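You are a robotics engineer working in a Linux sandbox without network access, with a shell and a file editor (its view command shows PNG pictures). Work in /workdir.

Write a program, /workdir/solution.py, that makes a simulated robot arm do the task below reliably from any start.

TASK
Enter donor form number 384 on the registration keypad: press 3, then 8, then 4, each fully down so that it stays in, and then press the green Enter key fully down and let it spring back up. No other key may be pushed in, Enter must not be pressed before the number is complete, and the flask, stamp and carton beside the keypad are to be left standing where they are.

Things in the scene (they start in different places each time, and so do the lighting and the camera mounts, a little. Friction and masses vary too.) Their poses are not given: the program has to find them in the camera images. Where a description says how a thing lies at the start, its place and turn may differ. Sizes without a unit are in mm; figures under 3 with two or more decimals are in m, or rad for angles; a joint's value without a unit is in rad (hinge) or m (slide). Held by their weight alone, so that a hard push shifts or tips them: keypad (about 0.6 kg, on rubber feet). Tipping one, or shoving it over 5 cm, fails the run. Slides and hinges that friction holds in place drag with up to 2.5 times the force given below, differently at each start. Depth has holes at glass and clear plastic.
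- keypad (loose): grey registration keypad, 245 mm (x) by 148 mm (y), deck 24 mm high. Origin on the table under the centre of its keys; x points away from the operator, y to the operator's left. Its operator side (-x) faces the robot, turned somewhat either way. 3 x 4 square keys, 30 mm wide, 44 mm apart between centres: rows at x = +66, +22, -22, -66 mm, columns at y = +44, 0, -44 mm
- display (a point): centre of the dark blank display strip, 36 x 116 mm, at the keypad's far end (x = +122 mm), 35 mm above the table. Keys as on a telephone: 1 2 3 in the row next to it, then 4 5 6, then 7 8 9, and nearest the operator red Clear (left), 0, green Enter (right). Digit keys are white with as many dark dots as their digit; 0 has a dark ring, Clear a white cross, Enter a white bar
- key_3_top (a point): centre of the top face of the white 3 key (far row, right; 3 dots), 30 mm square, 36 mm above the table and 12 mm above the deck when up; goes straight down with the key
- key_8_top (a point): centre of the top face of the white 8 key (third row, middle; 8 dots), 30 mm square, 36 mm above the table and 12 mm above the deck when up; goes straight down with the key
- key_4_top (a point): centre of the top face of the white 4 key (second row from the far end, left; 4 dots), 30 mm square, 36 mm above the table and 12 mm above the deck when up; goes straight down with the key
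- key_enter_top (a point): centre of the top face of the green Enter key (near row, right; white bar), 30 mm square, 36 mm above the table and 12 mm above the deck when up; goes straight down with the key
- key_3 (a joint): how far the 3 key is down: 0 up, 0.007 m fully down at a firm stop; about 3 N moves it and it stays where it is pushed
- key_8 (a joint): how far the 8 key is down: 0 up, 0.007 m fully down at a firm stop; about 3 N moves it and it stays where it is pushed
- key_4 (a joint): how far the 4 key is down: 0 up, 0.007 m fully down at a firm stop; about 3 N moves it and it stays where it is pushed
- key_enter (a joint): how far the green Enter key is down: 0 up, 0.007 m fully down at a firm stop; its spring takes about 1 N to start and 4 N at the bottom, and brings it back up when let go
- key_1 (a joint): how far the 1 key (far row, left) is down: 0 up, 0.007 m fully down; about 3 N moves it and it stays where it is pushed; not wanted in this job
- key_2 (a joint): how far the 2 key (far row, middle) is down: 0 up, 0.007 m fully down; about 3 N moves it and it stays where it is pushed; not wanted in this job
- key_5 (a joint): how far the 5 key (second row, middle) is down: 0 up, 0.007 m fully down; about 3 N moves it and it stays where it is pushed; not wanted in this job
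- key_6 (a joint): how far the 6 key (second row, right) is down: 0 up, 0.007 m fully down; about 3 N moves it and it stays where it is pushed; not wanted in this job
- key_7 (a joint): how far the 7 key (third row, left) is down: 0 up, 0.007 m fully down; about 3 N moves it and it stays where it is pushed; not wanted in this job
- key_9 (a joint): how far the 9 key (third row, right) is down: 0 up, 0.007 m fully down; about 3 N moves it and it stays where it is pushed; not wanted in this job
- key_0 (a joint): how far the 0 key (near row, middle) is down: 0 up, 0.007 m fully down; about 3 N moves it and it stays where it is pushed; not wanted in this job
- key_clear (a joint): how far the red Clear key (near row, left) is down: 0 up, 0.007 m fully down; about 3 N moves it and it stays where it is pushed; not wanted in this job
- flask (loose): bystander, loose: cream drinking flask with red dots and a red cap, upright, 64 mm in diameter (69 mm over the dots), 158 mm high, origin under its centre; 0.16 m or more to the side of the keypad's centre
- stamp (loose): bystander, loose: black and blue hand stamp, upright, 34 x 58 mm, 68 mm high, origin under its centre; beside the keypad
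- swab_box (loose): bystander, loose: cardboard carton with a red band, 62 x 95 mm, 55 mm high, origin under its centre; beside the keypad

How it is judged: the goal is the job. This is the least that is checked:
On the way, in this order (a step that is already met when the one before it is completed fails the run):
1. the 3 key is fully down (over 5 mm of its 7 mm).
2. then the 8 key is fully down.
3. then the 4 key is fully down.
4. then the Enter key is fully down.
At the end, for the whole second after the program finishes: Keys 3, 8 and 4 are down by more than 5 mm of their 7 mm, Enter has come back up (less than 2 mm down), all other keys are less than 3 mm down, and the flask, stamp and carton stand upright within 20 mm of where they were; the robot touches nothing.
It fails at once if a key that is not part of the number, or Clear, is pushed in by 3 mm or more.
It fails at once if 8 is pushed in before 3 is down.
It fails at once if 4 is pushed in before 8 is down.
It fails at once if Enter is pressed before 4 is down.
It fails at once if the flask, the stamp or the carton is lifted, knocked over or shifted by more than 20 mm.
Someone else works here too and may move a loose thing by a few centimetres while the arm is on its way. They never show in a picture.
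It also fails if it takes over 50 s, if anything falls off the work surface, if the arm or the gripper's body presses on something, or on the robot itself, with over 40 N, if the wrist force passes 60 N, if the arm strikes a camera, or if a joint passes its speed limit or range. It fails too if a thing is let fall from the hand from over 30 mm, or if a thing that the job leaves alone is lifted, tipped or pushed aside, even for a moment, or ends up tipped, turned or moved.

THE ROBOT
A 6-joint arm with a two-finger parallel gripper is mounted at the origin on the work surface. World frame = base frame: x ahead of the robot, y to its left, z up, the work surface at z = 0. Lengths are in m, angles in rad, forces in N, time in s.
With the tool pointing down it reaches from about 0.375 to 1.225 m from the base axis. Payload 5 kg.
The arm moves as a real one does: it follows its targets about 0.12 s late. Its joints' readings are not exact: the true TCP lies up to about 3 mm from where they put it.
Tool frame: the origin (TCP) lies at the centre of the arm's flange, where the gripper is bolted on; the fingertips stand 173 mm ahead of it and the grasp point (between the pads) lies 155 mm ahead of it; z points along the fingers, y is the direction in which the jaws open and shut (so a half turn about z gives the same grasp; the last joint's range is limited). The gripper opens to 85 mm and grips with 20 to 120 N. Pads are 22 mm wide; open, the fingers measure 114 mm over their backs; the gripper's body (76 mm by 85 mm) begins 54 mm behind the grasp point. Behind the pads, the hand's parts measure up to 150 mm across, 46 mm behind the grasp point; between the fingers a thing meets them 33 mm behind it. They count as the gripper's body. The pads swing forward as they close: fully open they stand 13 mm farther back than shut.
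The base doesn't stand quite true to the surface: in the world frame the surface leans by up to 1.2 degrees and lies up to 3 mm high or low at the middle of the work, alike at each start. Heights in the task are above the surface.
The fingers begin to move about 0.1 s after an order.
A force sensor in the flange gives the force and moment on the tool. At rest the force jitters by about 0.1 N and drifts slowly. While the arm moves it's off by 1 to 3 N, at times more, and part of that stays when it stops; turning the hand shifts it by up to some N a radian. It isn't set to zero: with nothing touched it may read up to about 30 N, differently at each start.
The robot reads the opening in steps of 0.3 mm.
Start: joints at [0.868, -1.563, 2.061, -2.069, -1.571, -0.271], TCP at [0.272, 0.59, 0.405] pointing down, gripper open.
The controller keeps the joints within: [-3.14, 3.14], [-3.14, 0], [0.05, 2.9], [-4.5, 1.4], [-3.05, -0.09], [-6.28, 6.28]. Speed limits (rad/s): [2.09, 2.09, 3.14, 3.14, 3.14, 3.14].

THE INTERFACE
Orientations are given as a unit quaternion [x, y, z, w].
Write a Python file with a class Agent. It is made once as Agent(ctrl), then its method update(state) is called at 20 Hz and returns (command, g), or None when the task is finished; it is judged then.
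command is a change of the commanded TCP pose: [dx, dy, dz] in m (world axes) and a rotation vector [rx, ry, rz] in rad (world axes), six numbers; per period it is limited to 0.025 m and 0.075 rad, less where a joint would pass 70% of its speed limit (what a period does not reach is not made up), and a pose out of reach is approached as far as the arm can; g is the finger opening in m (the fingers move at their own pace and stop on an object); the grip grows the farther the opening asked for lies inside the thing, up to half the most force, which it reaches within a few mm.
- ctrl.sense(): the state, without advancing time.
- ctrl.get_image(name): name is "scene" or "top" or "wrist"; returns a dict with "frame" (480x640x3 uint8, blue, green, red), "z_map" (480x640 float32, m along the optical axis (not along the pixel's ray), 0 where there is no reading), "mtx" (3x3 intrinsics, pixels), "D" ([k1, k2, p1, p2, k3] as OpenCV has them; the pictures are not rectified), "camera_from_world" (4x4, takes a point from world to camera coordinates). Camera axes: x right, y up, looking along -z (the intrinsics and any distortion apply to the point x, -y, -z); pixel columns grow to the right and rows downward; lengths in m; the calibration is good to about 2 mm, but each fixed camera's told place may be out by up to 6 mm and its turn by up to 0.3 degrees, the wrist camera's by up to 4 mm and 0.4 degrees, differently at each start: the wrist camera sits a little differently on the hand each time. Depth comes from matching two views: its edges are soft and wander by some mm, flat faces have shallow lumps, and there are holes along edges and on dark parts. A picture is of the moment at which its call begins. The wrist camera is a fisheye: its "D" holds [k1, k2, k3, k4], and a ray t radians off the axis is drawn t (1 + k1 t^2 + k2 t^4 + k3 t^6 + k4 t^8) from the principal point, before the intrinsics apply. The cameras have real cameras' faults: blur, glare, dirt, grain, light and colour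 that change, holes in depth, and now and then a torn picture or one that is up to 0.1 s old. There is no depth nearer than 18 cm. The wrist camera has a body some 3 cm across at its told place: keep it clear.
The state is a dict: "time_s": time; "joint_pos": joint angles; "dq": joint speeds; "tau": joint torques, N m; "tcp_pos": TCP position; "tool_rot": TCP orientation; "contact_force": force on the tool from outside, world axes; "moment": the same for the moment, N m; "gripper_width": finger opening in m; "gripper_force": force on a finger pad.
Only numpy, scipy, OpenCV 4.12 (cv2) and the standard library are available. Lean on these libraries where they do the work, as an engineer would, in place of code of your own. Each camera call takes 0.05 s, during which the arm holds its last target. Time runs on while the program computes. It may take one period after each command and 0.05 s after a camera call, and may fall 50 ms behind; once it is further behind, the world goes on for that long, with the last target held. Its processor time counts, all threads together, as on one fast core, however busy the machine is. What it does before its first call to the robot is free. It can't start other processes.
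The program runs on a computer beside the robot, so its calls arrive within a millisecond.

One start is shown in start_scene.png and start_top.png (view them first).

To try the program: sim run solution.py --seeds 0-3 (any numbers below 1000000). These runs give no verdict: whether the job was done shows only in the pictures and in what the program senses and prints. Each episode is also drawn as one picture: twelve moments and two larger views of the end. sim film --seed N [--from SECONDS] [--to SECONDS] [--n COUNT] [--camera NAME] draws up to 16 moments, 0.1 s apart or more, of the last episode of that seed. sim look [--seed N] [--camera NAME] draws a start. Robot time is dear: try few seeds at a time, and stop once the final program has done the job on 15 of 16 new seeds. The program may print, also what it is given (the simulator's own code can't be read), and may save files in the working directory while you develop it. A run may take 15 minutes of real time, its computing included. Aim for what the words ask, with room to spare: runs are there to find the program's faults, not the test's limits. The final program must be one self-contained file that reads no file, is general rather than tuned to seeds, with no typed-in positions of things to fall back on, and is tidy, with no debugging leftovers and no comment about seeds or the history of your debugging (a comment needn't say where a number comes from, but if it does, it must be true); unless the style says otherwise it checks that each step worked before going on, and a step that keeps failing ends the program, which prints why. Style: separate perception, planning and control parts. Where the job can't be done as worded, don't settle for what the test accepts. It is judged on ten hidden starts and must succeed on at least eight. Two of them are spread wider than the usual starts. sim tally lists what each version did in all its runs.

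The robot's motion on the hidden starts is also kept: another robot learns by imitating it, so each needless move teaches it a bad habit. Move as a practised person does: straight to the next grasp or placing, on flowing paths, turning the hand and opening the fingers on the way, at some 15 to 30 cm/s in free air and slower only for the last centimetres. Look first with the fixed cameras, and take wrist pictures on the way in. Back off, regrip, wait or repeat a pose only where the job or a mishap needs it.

View /workdir/start_scene.png

View /workdir/start_top.png

```bash
cd /workdir; ls -la; sim --help; sim run --help; sim look --help; sim film --help; python3 -V; nproc
```

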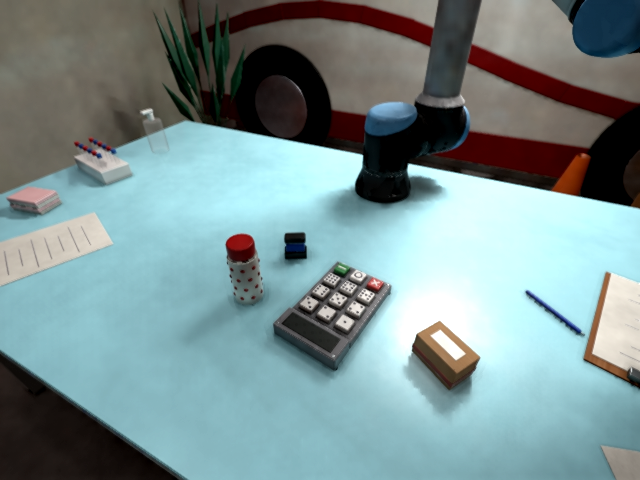

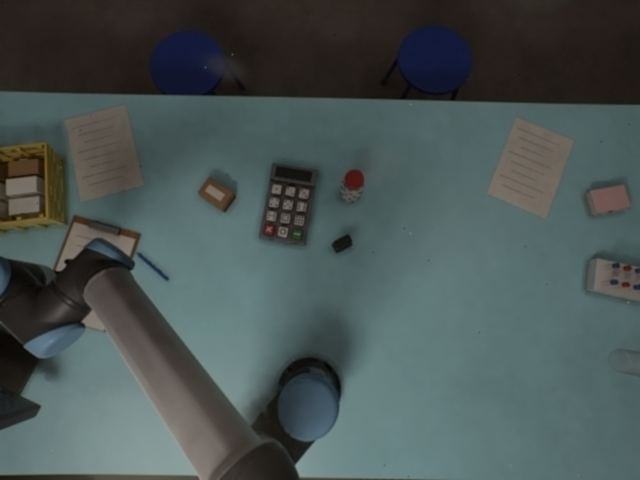

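```text
total 592
drwxr-xr-x  3 agent agent   4096 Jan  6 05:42 .
drwxr-xr-x 23 root  root    4096 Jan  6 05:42 ..
drwxr-xr-x  2 agent agent   4096 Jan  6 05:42 pics
-rw-r--r--  1 agent agent 293840 Jan  1  1970 start_scene.png
-rw-r--r--  1 agent agent 299004 Jan  1  1970 start_top.png
usage: sim [-h] {run,look,film,tally} ...

positional arguments:
  {run,look,film,tally}

options:
  -h, --help            show this help message and exit
usage: sim run [-h] [--seeds SEEDS] [--film] program

positional arguments:
  program

options:
  -h, --help     show this help message and exit
  --seeds SEEDS
  --film
usage: sim look [-h] [--seed SEED] [--camera CAMERA]

options:
  -h, --help       show this help message and exit
  --seed SEED
  --camera CAMERA
usage: sim film [-h] [--seed SEED] [--from START] [--to STOP] [--n N]
                [--camera CAMERA]

options:
  -h, --help       show this help message and exit
  --seed SEED
  --from START
  --to STOP
  --n N
  --camera CAMERA
Python 3.13.15
4
```

```bash
cd /workdir; mkdir -p data; cat > probe.py <<'E'
import numpy as np, pickle, time, os
class Agent:
    def __init__(s, ctrl):
        s.c=ctrl
        d={n:ctrl.get_image(n) for n in ("scene","top","wrist")}
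        d['state']=ctrl.sense()
        k=len(os.listdir('/workdir/data'))
        pickle.dump(d,open(f'/workdir/data/start_{k}_{os.getpid()}.pkl','wb'))
        np.set_printoptions(precision=4,suppress=True)
        print(d['state'])
        for n in ("scene","top","wrist"):
            print(n,d[n]['mtx'],d[n]['D'],np.linalg.inv(d[n]['camera_from_world']))
    def update(s,st): return None
E
sim run probe.py --seeds 0-0; ls data pics; sim look --seed 0 --camera wrist
```

```text
seed 0: ran (1.45 s)
  peaks (forces smoothed over 0.04 s; joint_speed as a share of its limit): {'wrist_N': 0.03, 'joint_speed': 0.0}
  printed:
    {'time_s': 0.15, 'joint_pos': array([ 0.868 , -1.5633,  2.0612, -2.0688, -1.5708, -0.271 ]), 'dq': array([-0.0005, -0.0001,  0.0007,  0.0011, -0.0017,  0.0008]), 'tau': array([  0.0242, -40.9317, -41.8311,  -4.1716,   0.033 ,  -0.0241]), 'tcp_pos': array([0.272 , 0.5903, 0.4047]), 'tool_rot': array([ 0.8422,  0.5392,  0.0001, -0.    ]), 'contact_force': array([ 2.8799,  5.4748, -9.0858]), 'moment': array([ 0.1284, -0.1708, -0.0549]), 'gripper_force': 0.0, 'gripper_width': 0.085386}
    scene [[332.1333   0.     319.5   ]
     [  0.     332.1333 239.5   ]
     [  0.       0.       1.    ]] [0.0016 0.     0.     0.     0.    ] [[-0.431  -0.5684  0.7008  1.0129]
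     [ 0.9023 -0.2647  0.3402  0.2763]
     [-0.0079  0.779   0.627   0.5694]
     [ 0.      0.      0.      1.    ]]
    top [[425.88   0.   319.5 ]
     [  0.   425.88 239.5 ]
     [  0.     0.     1.  ]] [-0.05  0.06  0.    0.    0.  ] [[-0.0073  0.9877 -0.1563  0.2382]
     [-0.9998 -0.0042  0.0203  0.0027]
     [ 0.0194  0.1564  0.9875  1.3231]
     [ 0.      0.      0.      1.    ]]
    wrist [[152.5    0.   320.5 ]
     [  0.   152.2  237.15]
     [  0.     0.     1.  ]] [ 0.1013 -0.0175  0.      0.    ] [[ 0.9084  0.4031  0.1113  0.3086]
     [-0.4182  0.8757  0.2414  0.6488]
     [-0.0002 -0.2658  0.964   0.3745]
     [ 0.      0.      0.      1.    ]]
1 run
data:
start_0_860.pkl

pics:
picture: /workdir/pics/look_1.png
```

View /workdir/pics/look_1.png

```bash
cd /workdir; sed -i '/print/d;/for n in ("scene","top","wrist"):$/d' probe.py; sim run probe.py --seeds 1-7; ls -t data pics; cat > v.py <<'E'
import pickle,glob,cv2,numpy as np
fs=sorted(glob.glob('data/start_*'))
ims=[]
for f in fs:
    d=pickle.load(open(f,'rb'))
    ims.append(np.hstack([d['scene']['frame'],d['top']['frame']]))
cv2.imwrite('a.png',np.vstack([np.hstack(ims[i:i+2]) for i in range(0,8,2)]))
E
python3 v.py
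```

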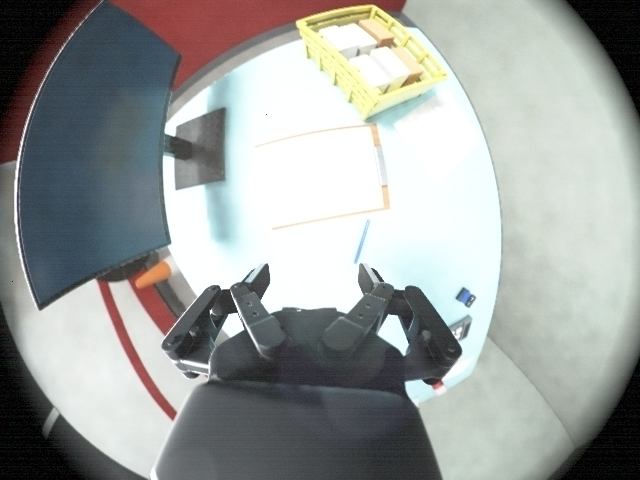

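```text
seed 1: ran (1.45 s)
  peaks (forces smoothed over 0.04 s; joint_speed as a share of its limit): {'wrist_N': 0.03, 'joint_speed': 0.0}
seed 2: ran (1.45 s)
  peaks (forces smoothed over 0.04 s; joint_speed as a share of its limit): {'wrist_N': 0.03, 'joint_speed': 0.0}
seed 3: ran (1.45 s)
  peaks (forces smoothed over 0.04 s; joint_speed as a share of its limit): {'wrist_N': 0.03, 'joint_speed': 0.0}
seed 4: ran (1.45 s)
  peaks (forces smoothed over 0.04 s; joint_speed as a share of its limit): {'wrist_N': 0.03, 'joint_speed': 0.0}
seed 5: ran (1.45 s)
  peaks (forces smoothed over 0.04 s; joint_speed as a share of its limit): {'wrist_N': 0.03, 'joint_speed': 0.0}
seed 6: ran (1.45 s)
  peaks (forces smoothed over 0.04 s; joint_speed as a share of its limit): {'wrist_N': 0.03, 'joint_speed': 0.0}
seed 7: ran (1.45 s)
  peaks (forces smoothed over 0.04 s; joint_speed as a share of its limit): {'wrist_N': 0.03, 'joint_speed': 0.0}
7 run
data:
start_7_1735.pkl
start_6_1729.pkl
start_5_1732.pkl
start_4_1104.pkl
start_3_1100.pkl
start_2_1101.pkl
start_1_1102.pkl
start_0_860.pkl

pics:
look_1.png
```

View /workdir/a.png

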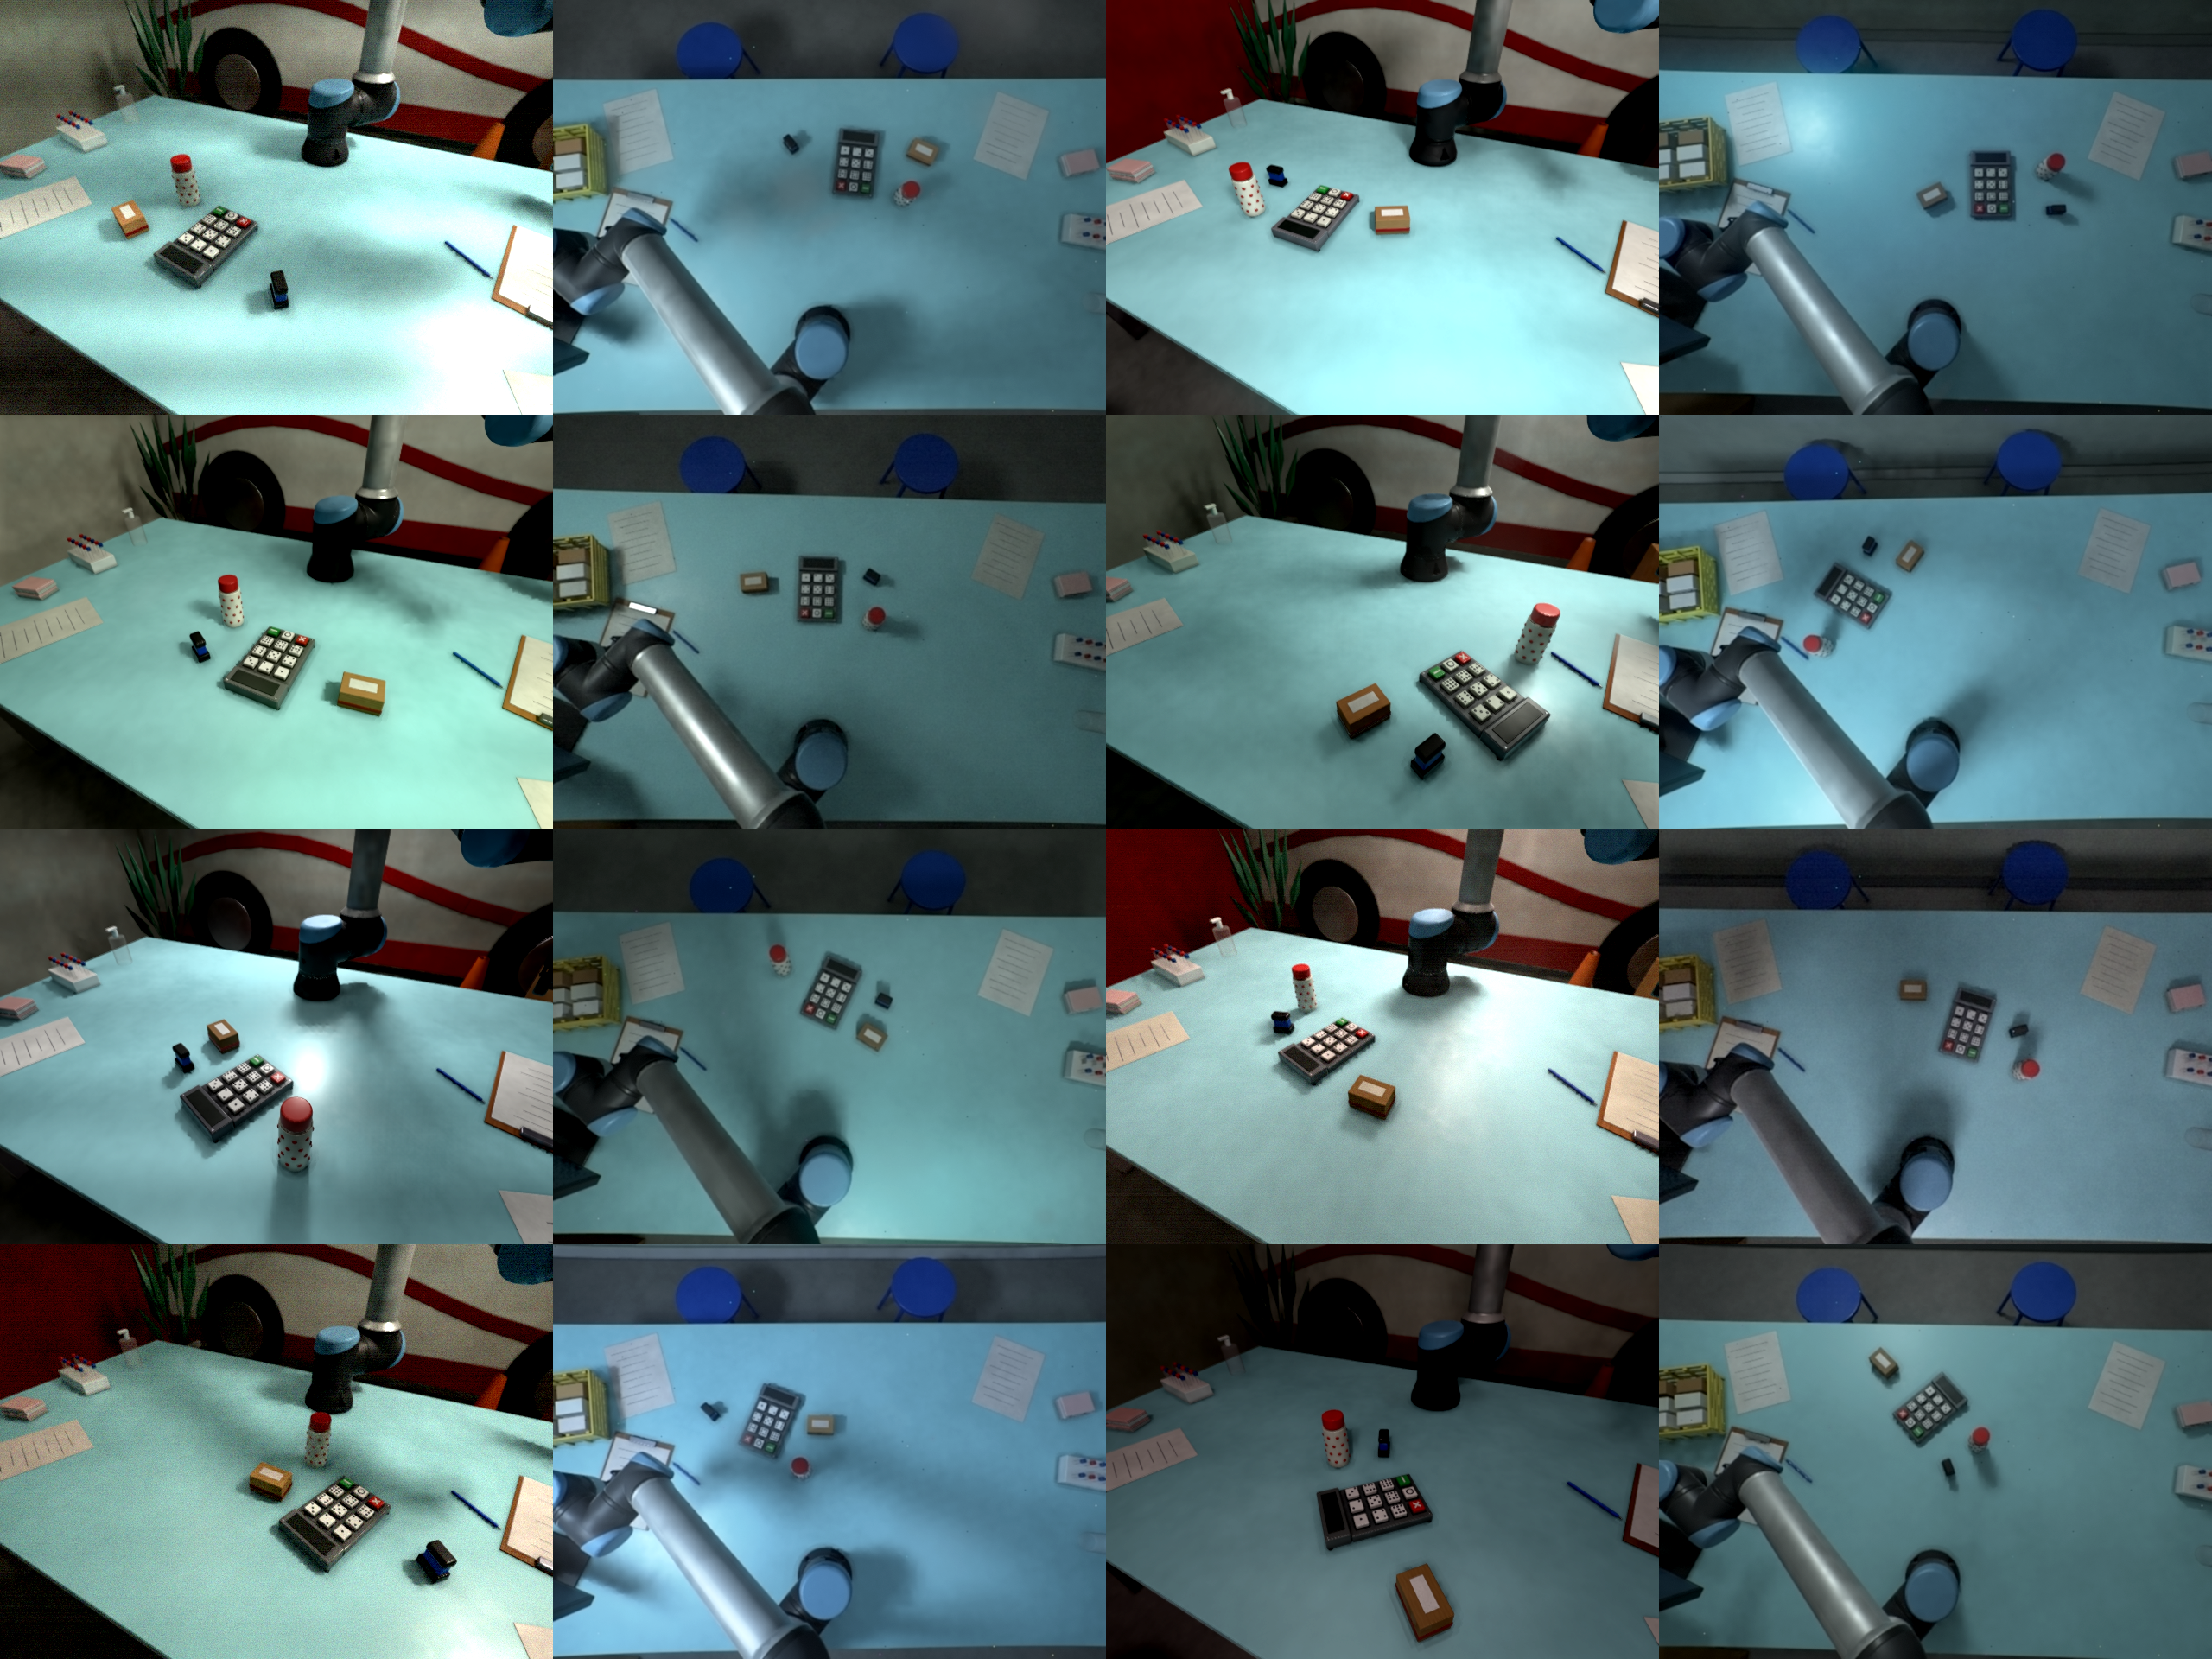

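```bash
cd /workdir; cat > v2.py <<'E'
import pickle,glob,cv2,numpy as np
fs=sorted(glob.glob('data/start_*'))
def proj(im,P):
    T=im['camera_from_world'];c=(P@T[:3,:3].T+T[:3,3])*[1,-1,-1]
    return cv2.projectPoints(c.reshape(-1,1,3),np.zeros(3),np.zeros(3),im['mtx'],im['D'])[0].reshape(-1,2)
def cloud(im):
    v,u=np.mgrid[:480,:640]
    n=cv2.undistortPoints(np.stack([u,v],-1).reshape(-1,1,2).astype(np.float32),im['mtx'],im['D']).reshape(-1,2)
    z=im['z_map'].ravel(); c=np.c_[n[:,0]*z,-n[:,1]*z,-z][z>0]
    T=np.linalg.inv(im['camera_from_world']); return c@T[:3,:3].T+T[:3,3]
rows=[]
for f in fs:
    d=pickle.load(open(f,'rb'));r=[]
    xs=np.arange(.9,.25,-.002);ys=np.arange(.55,-.5,-.002)
    X,Y=np.meshgrid(xs,ys,indexing='ij')
    for n in('top','scene'):
        uv=proj(d[n],np.c_[X.ravel(),Y.ravel(),np.full(X.size,.036)]).reshape(*X.shape,2).astype(np.float32)
        r.append(cv2.remap(d[n]['frame'],uv,None,cv2.INTER_LINEAR))
        P=cloud(d[n]);m=(P[:,0]>.25)&(P[:,0]<.78)&(abs(P[:,1])<.5);Q=P[m&(abs(P[:,2])<.03)]
        for t in(.01,.005,.004):
            A=np.c_[Q[:,0]-.55,Q[:,1],np.ones(len(Q))];c=np.linalg.lstsq(A,Q[:,2],rcond=None)[0];e=A@c-Q[:,2];Q=Q[abs(e)<t]
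        print(f,n,c.round(4),e.std().round(4))
        H=np.zeros((len(xs)//2,len(ys)//2));i=((.9-P[:,0])/.004).astype(int);j=((.55-P[:,1])/.004).astype(int);k=(i>=0)&(j>=0)&(i<H.shape[0])&(j<H.shape[1])
        np.maximum.at(H,(i[k],j[k]),P[k,2]+.015)
        r.append(cv2.resize(cv2.applyColorMap(np.clip(H/.2*255,0,255).astype(np.uint8),cv2.COLORMAP_TURBO),X.shape[::-1],interpolation=0))
    rows.append(np.hstack(r))
cv2.imwrite('a.png',np.vstack(rows[:5]))
d=pickle.load(open(fs[3],'rb'))
cv2.imwrite('b.png',cv2.resize(d['scene']['frame'][250:420,340:540],None,fx=5,fy=5,interpolation=cv2.INTER_CUBIC))
E
python3 v2.py
```

View /workdir/a.png

View /workdir/b.png

```text
data/start_0_860.pkl top [-0.0014 -0.017  -0.0022] 0.0025
data/start_0_860.pkl scene [-0.0051 -0.0142  0.0009] 0.0015
data/start_1_1102.pkl top [-0.002  -0.0211  0.0015] 0.0025
data/start_1_1102.pkl scene [-0.0001 -0.0197 -0.0038] 0.0015
data/start_2_1101.pkl top [ 0.0014 -0.0175 -0.0009] 0.0026
data/start_2_1101.pkl scene [-0.0024 -0.0139 -0.0066] 0.0015
data/start_3_1100.pkl top [-0.002  -0.0135 -0.0058] 0.0025
data/start_3_1100.pkl scene [-0.0008 -0.0166 -0.0046] 0.0015
data/start_4_1104.pkl top [-0.001  -0.0162 -0.0107] 0.0026
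data/start_4_1104.pkl scene [-0.0055 -0.019   0.0025] 0.0015
data/start_5_1732.pkl top [-0.0001 -0.0205 -0.0044] 0.0025
data/start_5_1732.pkl scene [ 0.0008 -0.0164 -0.0014] 0.0015
data/start_6_1729.pkl top [-0.0024 -0.0166  0.0004] 0.0026
data/start_6_1729.pkl scene [-0.0036 -0.0209  0.0016] 0.0015
data/start_7_1735.pkl top [ 0.0025 -0.0181 -0.0019] 0.0025
data/start_7_1735.pkl scene [-0.0038 -0.0175  0.0001] 0.0014
```

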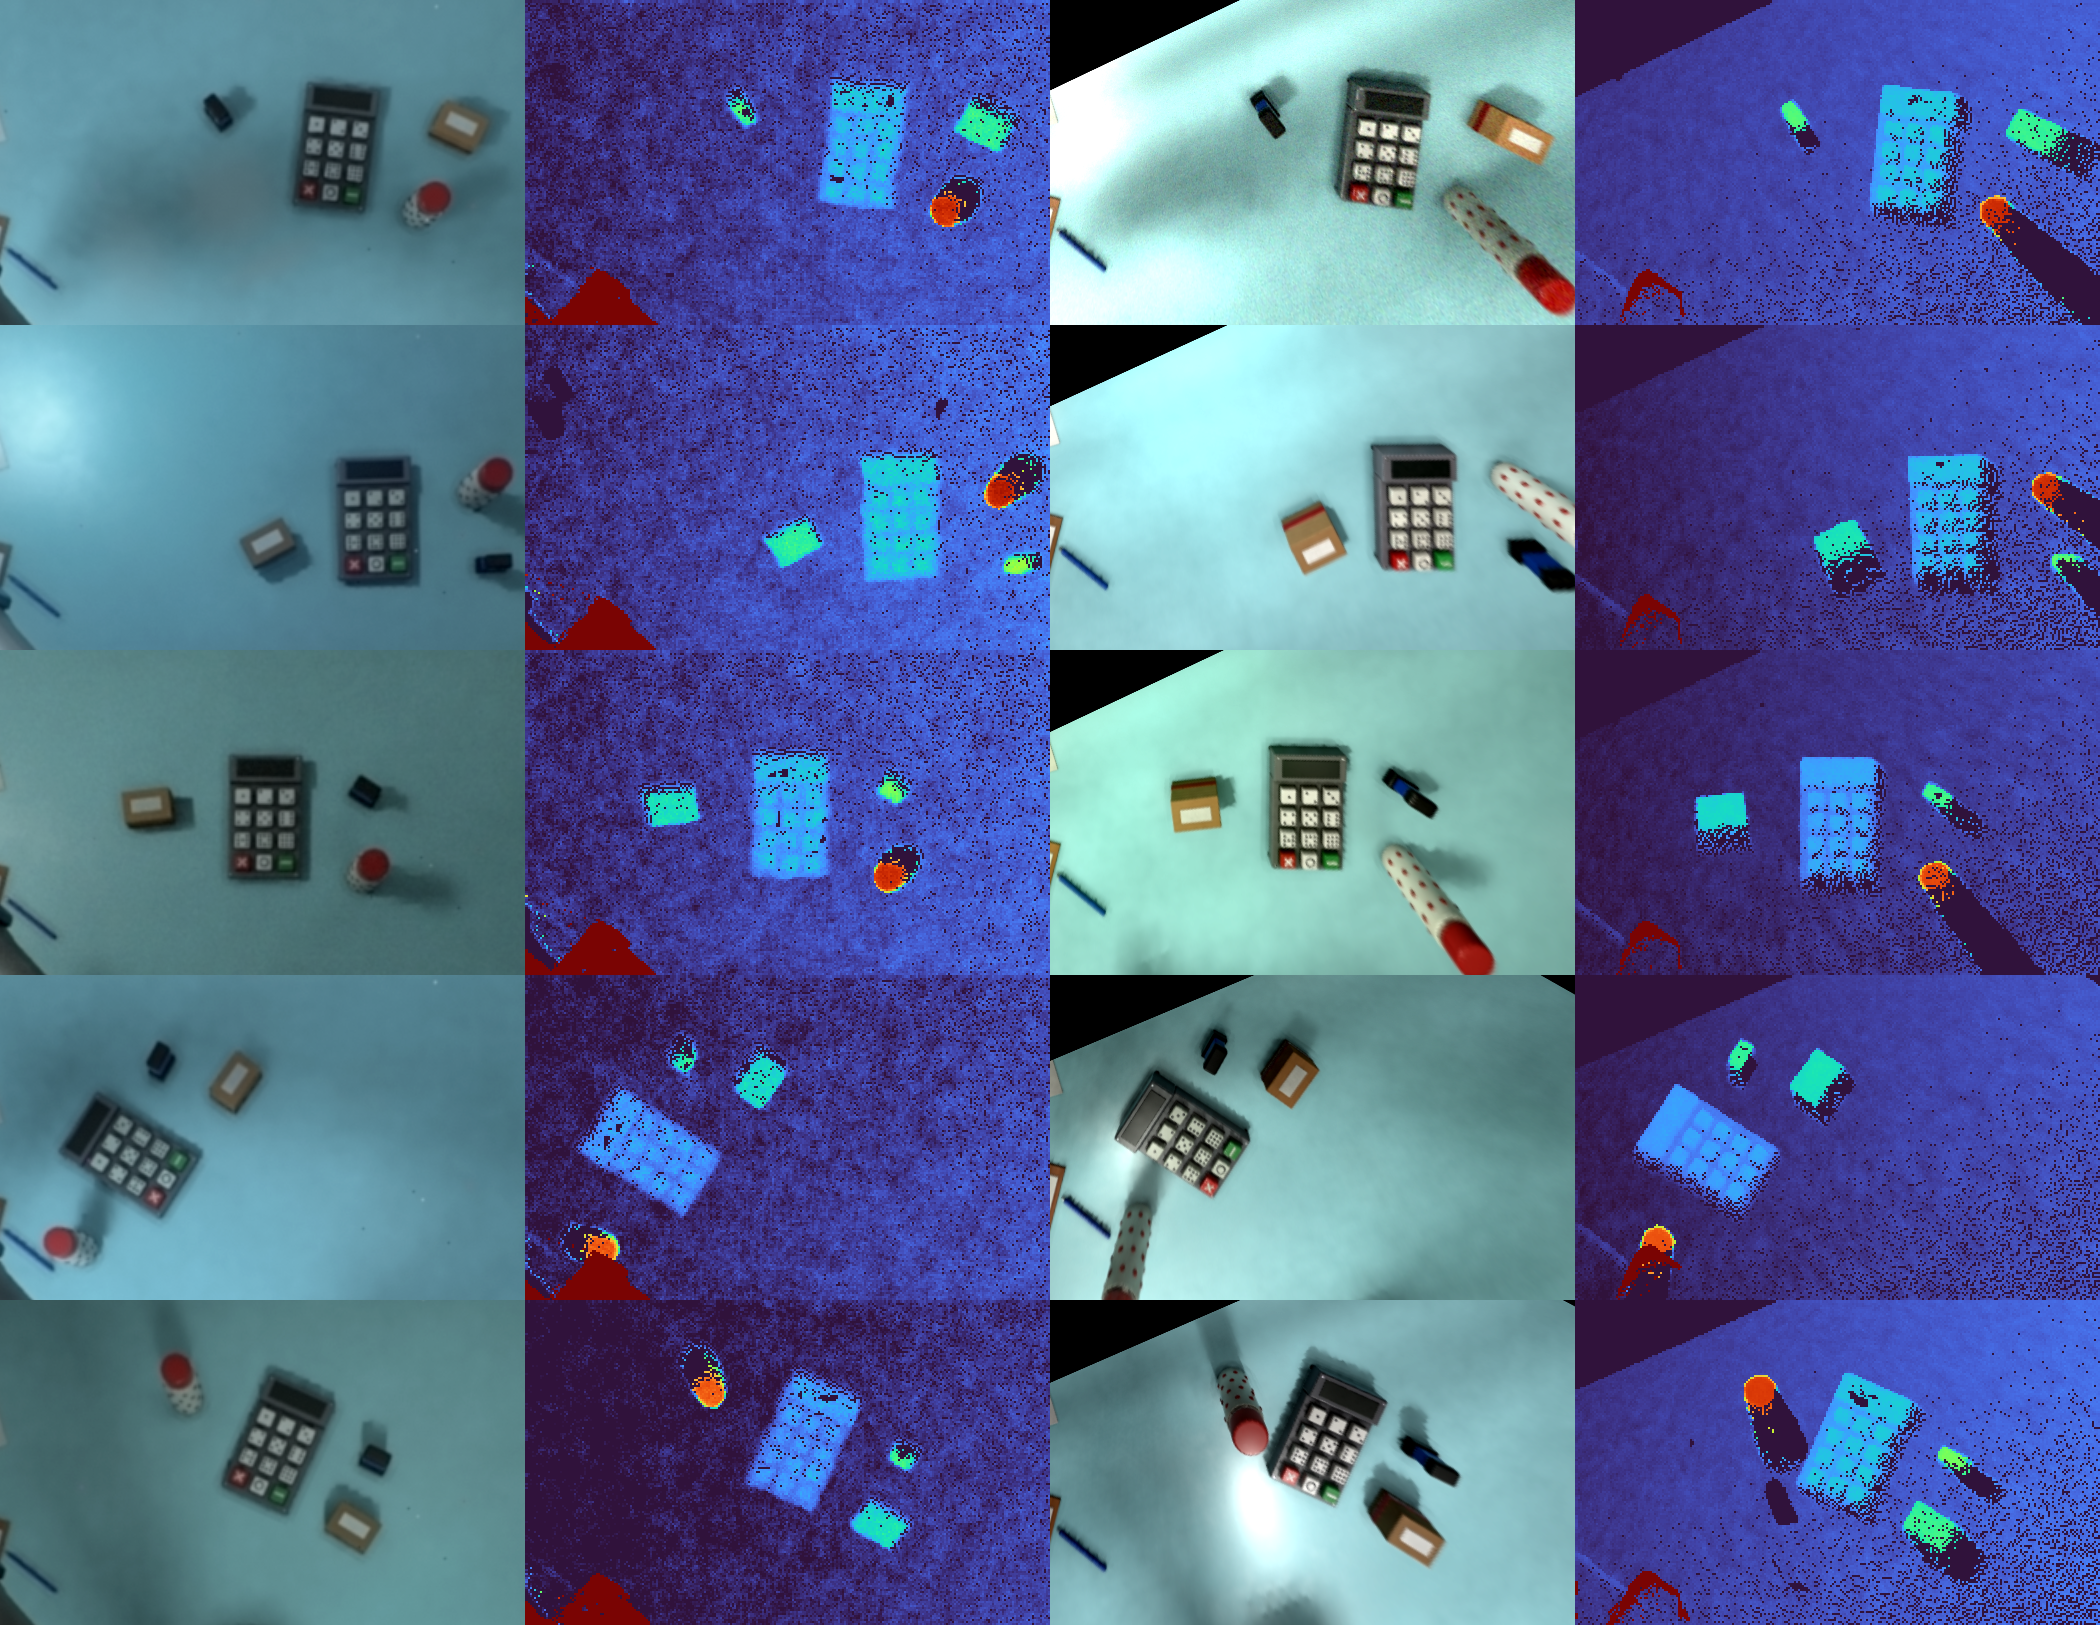

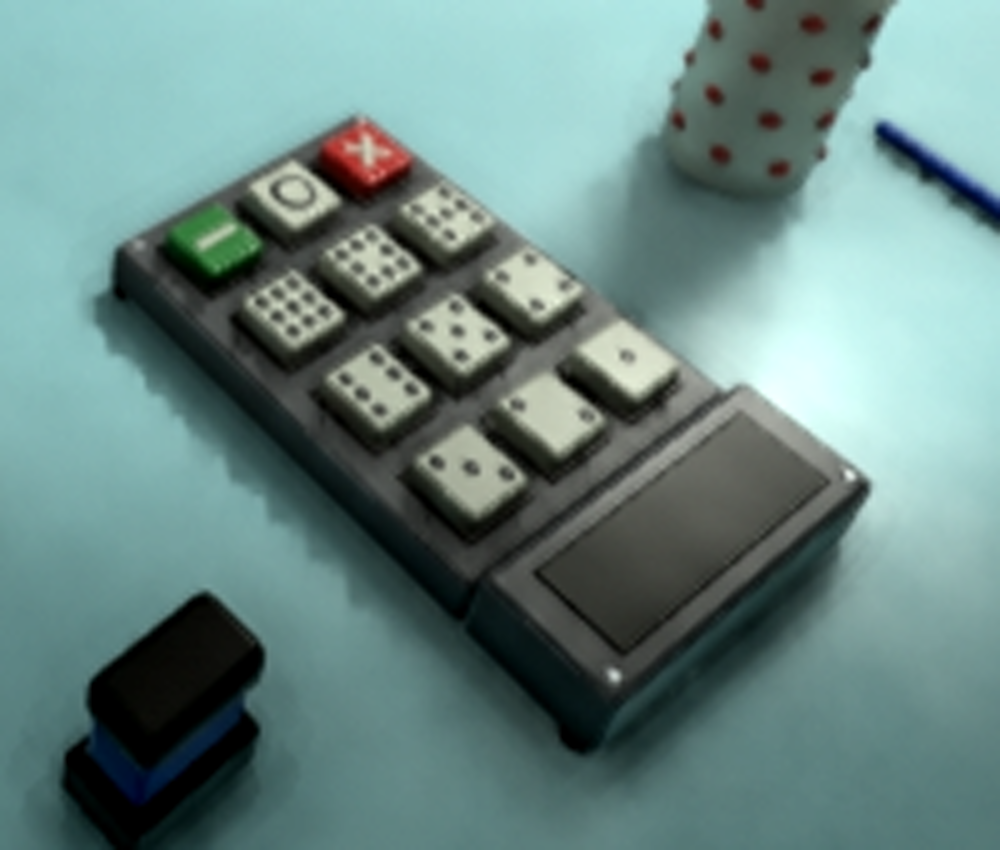

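```bash
cd /workdir; cat > perc.py <<'E'
from dataclasses import dataclass, replace
import cv2
import numpy as np
from scipy.optimize import least_squares
from scipy.spatial.transform import Rotation
cv2.setNumThreads(1)
KEY_TOP = 0.036
LAYOUT = (("1","2","3"),("4","5","6"),("7","8","9"),("Clear","0","Enter"))
KEYS = {name: np.array([0.066-0.044*r, 0.044-0.044*c]) for r,row in enumerate(LAYOUT) for c,name in enumerate(row)}
def turn(a):
    c,s=np.cos(a),np.sin(a); return np.array([[c,-s],[s,c]])
class Picture:
    def __init__(self, shot):
        self.frame, self.depth = shot["frame"], shot["z_map"]
        self.mtx, self.dist = np.asarray(shot["mtx"],float), np.asarray(shot["D"],float)
        self.lens = cv2.fisheye if self.dist.size == 4 else cv2
        T = np.diag([1.,-1,-1,1]) @ shot["camera_from_world"]
        self.rot, self.shift = T[:3,:3], T[:3,3]
        self.eye = -self.rot.T @ self.shift
    def cloud(self, step):
        v,u = np.nonzero(self.depth[::step,::step]); v,u=v*step,u*step
        rays = self.lens.undistortPoints(np.c_[u,v].astype(float)[:,None], self.mtx, self.dist)[:,0]
        return np.c_[rays,np.ones(len(u))]*self.depth[v,u,None] @ self.rot + self.eye, self.frame[v,u]
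    def rectify(self, origin, du, dv, size):
        H = np.c_[self.rot@du, self.rot@dv, self.rot@origin+self.shift]
        maps = self.lens.initUndistortRectifyMap(self.mtx,self.dist,np.linalg.inv(H),np.eye(3),size,cv2.CV_32FC1)
        return cv2.remap(self.frame,*maps,cv2.INTER_LINEAR)
def fit_table(P):
    P=P[(abs(P[:,2])<.03)&(P[:,0]>.25)&(P[:,0]<.78)&(abs(P[:,1])<.5)]
    for t in (.01,.006,.004):
        A=np.c_[P[:,:2],np.ones(len(P))];c=np.linalg.lstsq(A,P[:,2],rcond=None)[0];P=P[abs(A@c-P[:,2])<t]
    return c
def draw():
    im=np.full((300,300,3),70,np.uint8)
    def box(x,y,a,b,c): im[int(150+y-b):int(150+y+b),int(150+x-a):int(150+x+a)]=c
    box(122,0,18,58,20)
    for n,p in KEYS.items():
        box(*np.round(p*1000),15,15,{'Clear':(50,50,190),'Enter':(70,140,50)}.get(n,180))
    return im[150-64:150+64,150-88:150+144]
def coarse(pic,tab):
    T=cv2.resize(draw(),None,fx=.25,fy=.25,interpolation=cv2.INTER_AREA);T=cv2.GaussianBlur(T,(0,0),.6)
    best=[]
    for yaw in np.radians(np.arange(-90,91,5)):
        R=turn(yaw);ax=np.r_[R,[tab[:2]@R]]*.004
        o=np.array([.55,0,tab@[.55,0,1]+.036])-ax@[140,140]
        im=pic.rectify(o,ax[:,0],ax[:,1],(280,280))
        _,s,_,l=cv2.minMaxLoc(cv2.matchTemplate(im,T,cv2.TM_CCOEFF_NORMED))
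        best.append((s,o+ax@(np.array(l)+[21.5,15.5]),yaw))
    return max(best,key=lambda b:b[0])
if __name__=='__main__':
    import glob,pickle,time
    out=[]
    for f in sorted(glob.glob('data/start_*')):
        d=pickle.load(open(f,'rb'))
        for n in('top','scene'):
            t=time.time();p=Picture(d[n]);tab=fit_table(p.cloud(4)[0]);s,o,y=coarse(p,tab)
            print(f,n,round(s,2),o.round(4),np.degrees(y).round(),round(time.time()-t,3))
E
python3 perc.py
cat > exp.py <<'E'
import sys; sys.path.insert(0,'/workdir')
from perc import *
import pickle,os
class Agent:
    def __init__(s,c):
        s.c=c;s.log=[];s.ims=[]
        d={n:c.get_image(n) for n in('top','scene')}; s.d=d
        p=Picture(d['top']);s.tab=fit_table(p.cloud(4)[0]);_,s.o,s.yaw=coarse(p,s.tab)
        st=c.sense();s.p=st['tcp_pos'].copy();s.R=Rotation.from_quat(st['tool_rot']);s.g=s.run()
    def cmd(s,p,R=None):
        d=p-s.p;n=np.linalg.norm(d)
        if n>.024:d*=.024/n
        s.p=s.p+d;r=np.zeros(3)
        if R is not None: r=(R*s.R.inv()).as_rotvec();s.R=R
        return np.r_[d,r],0.
    def snap(s,*ns):
        for n in ns: st=s.c.sense();s.ims.append((n,st,s.c.get_image(n)))
    def run(s):
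        k=s.o+np.r_[turn(s.yaw)@KEYS['3'],0]
        p0=s.p.copy();R0=s.R;p1=np.r_[k[:2],.38]
        R1=Rotation.from_euler('xz',[np.pi,s.yaw+np.pi/2]);w=(R1*R0.inv()).as_rotvec()
        for i in range(1,61):
            u=i/60;u=u*u*(3-2*u)
            if i%6==0:s.snap('wrist','scene')
            yield s.cmd(p0+(p1-p0)*u,Rotation.from_rotvec(w*u)*R0)
        p2=k+[0,0,.173+.025]
        for i in range(1,31):
            u=i/30;u=u*u*(3-2*u)
            if i%5==0:s.snap('wrist','scene')
            yield s.cmd(p1+(p2-p1)*u)
        for i in range(8): yield s.cmd(s.p)
        s.snap('wrist','scene','top')
        p=Picture(s.ims[-3][2]);print('wrist',coarse(p,s.tab),'top',s.o,s.yaw)
        f0=s.st['contact_force'][2]
        for i in range(90):
            if s.st['contact_force'][2]-f0>14:break
            yield s.cmd(s.p-[0,0,.0005])
        for i in range(8): yield s.cmd(s.p)
        s.snap('wrist','scene')
        for i in range(8): yield s.cmd(s.p+[0,0,.004])
        for i in range(5): yield s.cmd(s.p)
        s.snap('wrist','scene')
        pickle.dump((s.d,s.log,s.ims),open(f'/workdir/data/exp_{s.o[0]:.3f}_{s.o[1]:.3f}.pkl','wb'))
    def update(s,st):
        s.st=st;s.log.append((st,s.p.copy()));return next(s.g,None)
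E
```

```text
data/start_0_860.pkl top 0.86 [ 0.5819 -0.1172  0.0357] -5.0 0.339
data/start_0_860.pkl scene 0.82 [ 0.5736 -0.1205  0.0385] -5.0 0.337
data/start_1_1102.pkl top 0.91 [ 0.488  -0.198   0.0417] 0.0 0.33
data/start_1_1102.pkl scene 0.88 [ 0.492  -0.19    0.0359] 0.0 0.326
data/start_2_1101.pkl top 0.91 [0.544  0.022  0.0348] 0.0 0.3
data/start_2_1101.pkl scene 0.83 [0.536 0.03  0.029] 0.0 0.295
data/start_3_1100.pkl top 0.91 [0.5302 0.2751 0.0265] 55.0 0.309
data/start_3_1100.pkl scene 0.64 [0.8492 0.0446 0.0304] 25.0 0.296
data/start_4_1104.pkl top 0.92 [0.5901 0.0056 0.0252] -25.0 0.257
data/start_4_1104.pkl scene 0.77 [0.5937 0.0039 0.0383] -25.0 0.268
data/start_5_1732.pkl top 0.89 [ 0.4667 -0.133   0.0343] -15.0 0.295
data/start_5_1732.pkl scene 0.77 [ 0.4716 -0.1302  0.0366] -15.0 0.297
data/start_6_1729.pkl top 0.88 [0.5253 0.2069 0.033 ] -20.0 0.279
data/start_6_1729.pkl scene 0.82 [0.529  0.2056 0.0333] -20.0 0.271
data/start_7_1735.pkl top 0.84 [0.5911 0.0475 0.0332] -50.0 0.304
data/start_7_1735.pkl scene 0.85 [0.5859 0.0536 0.035 ] -50.0 0.283
```

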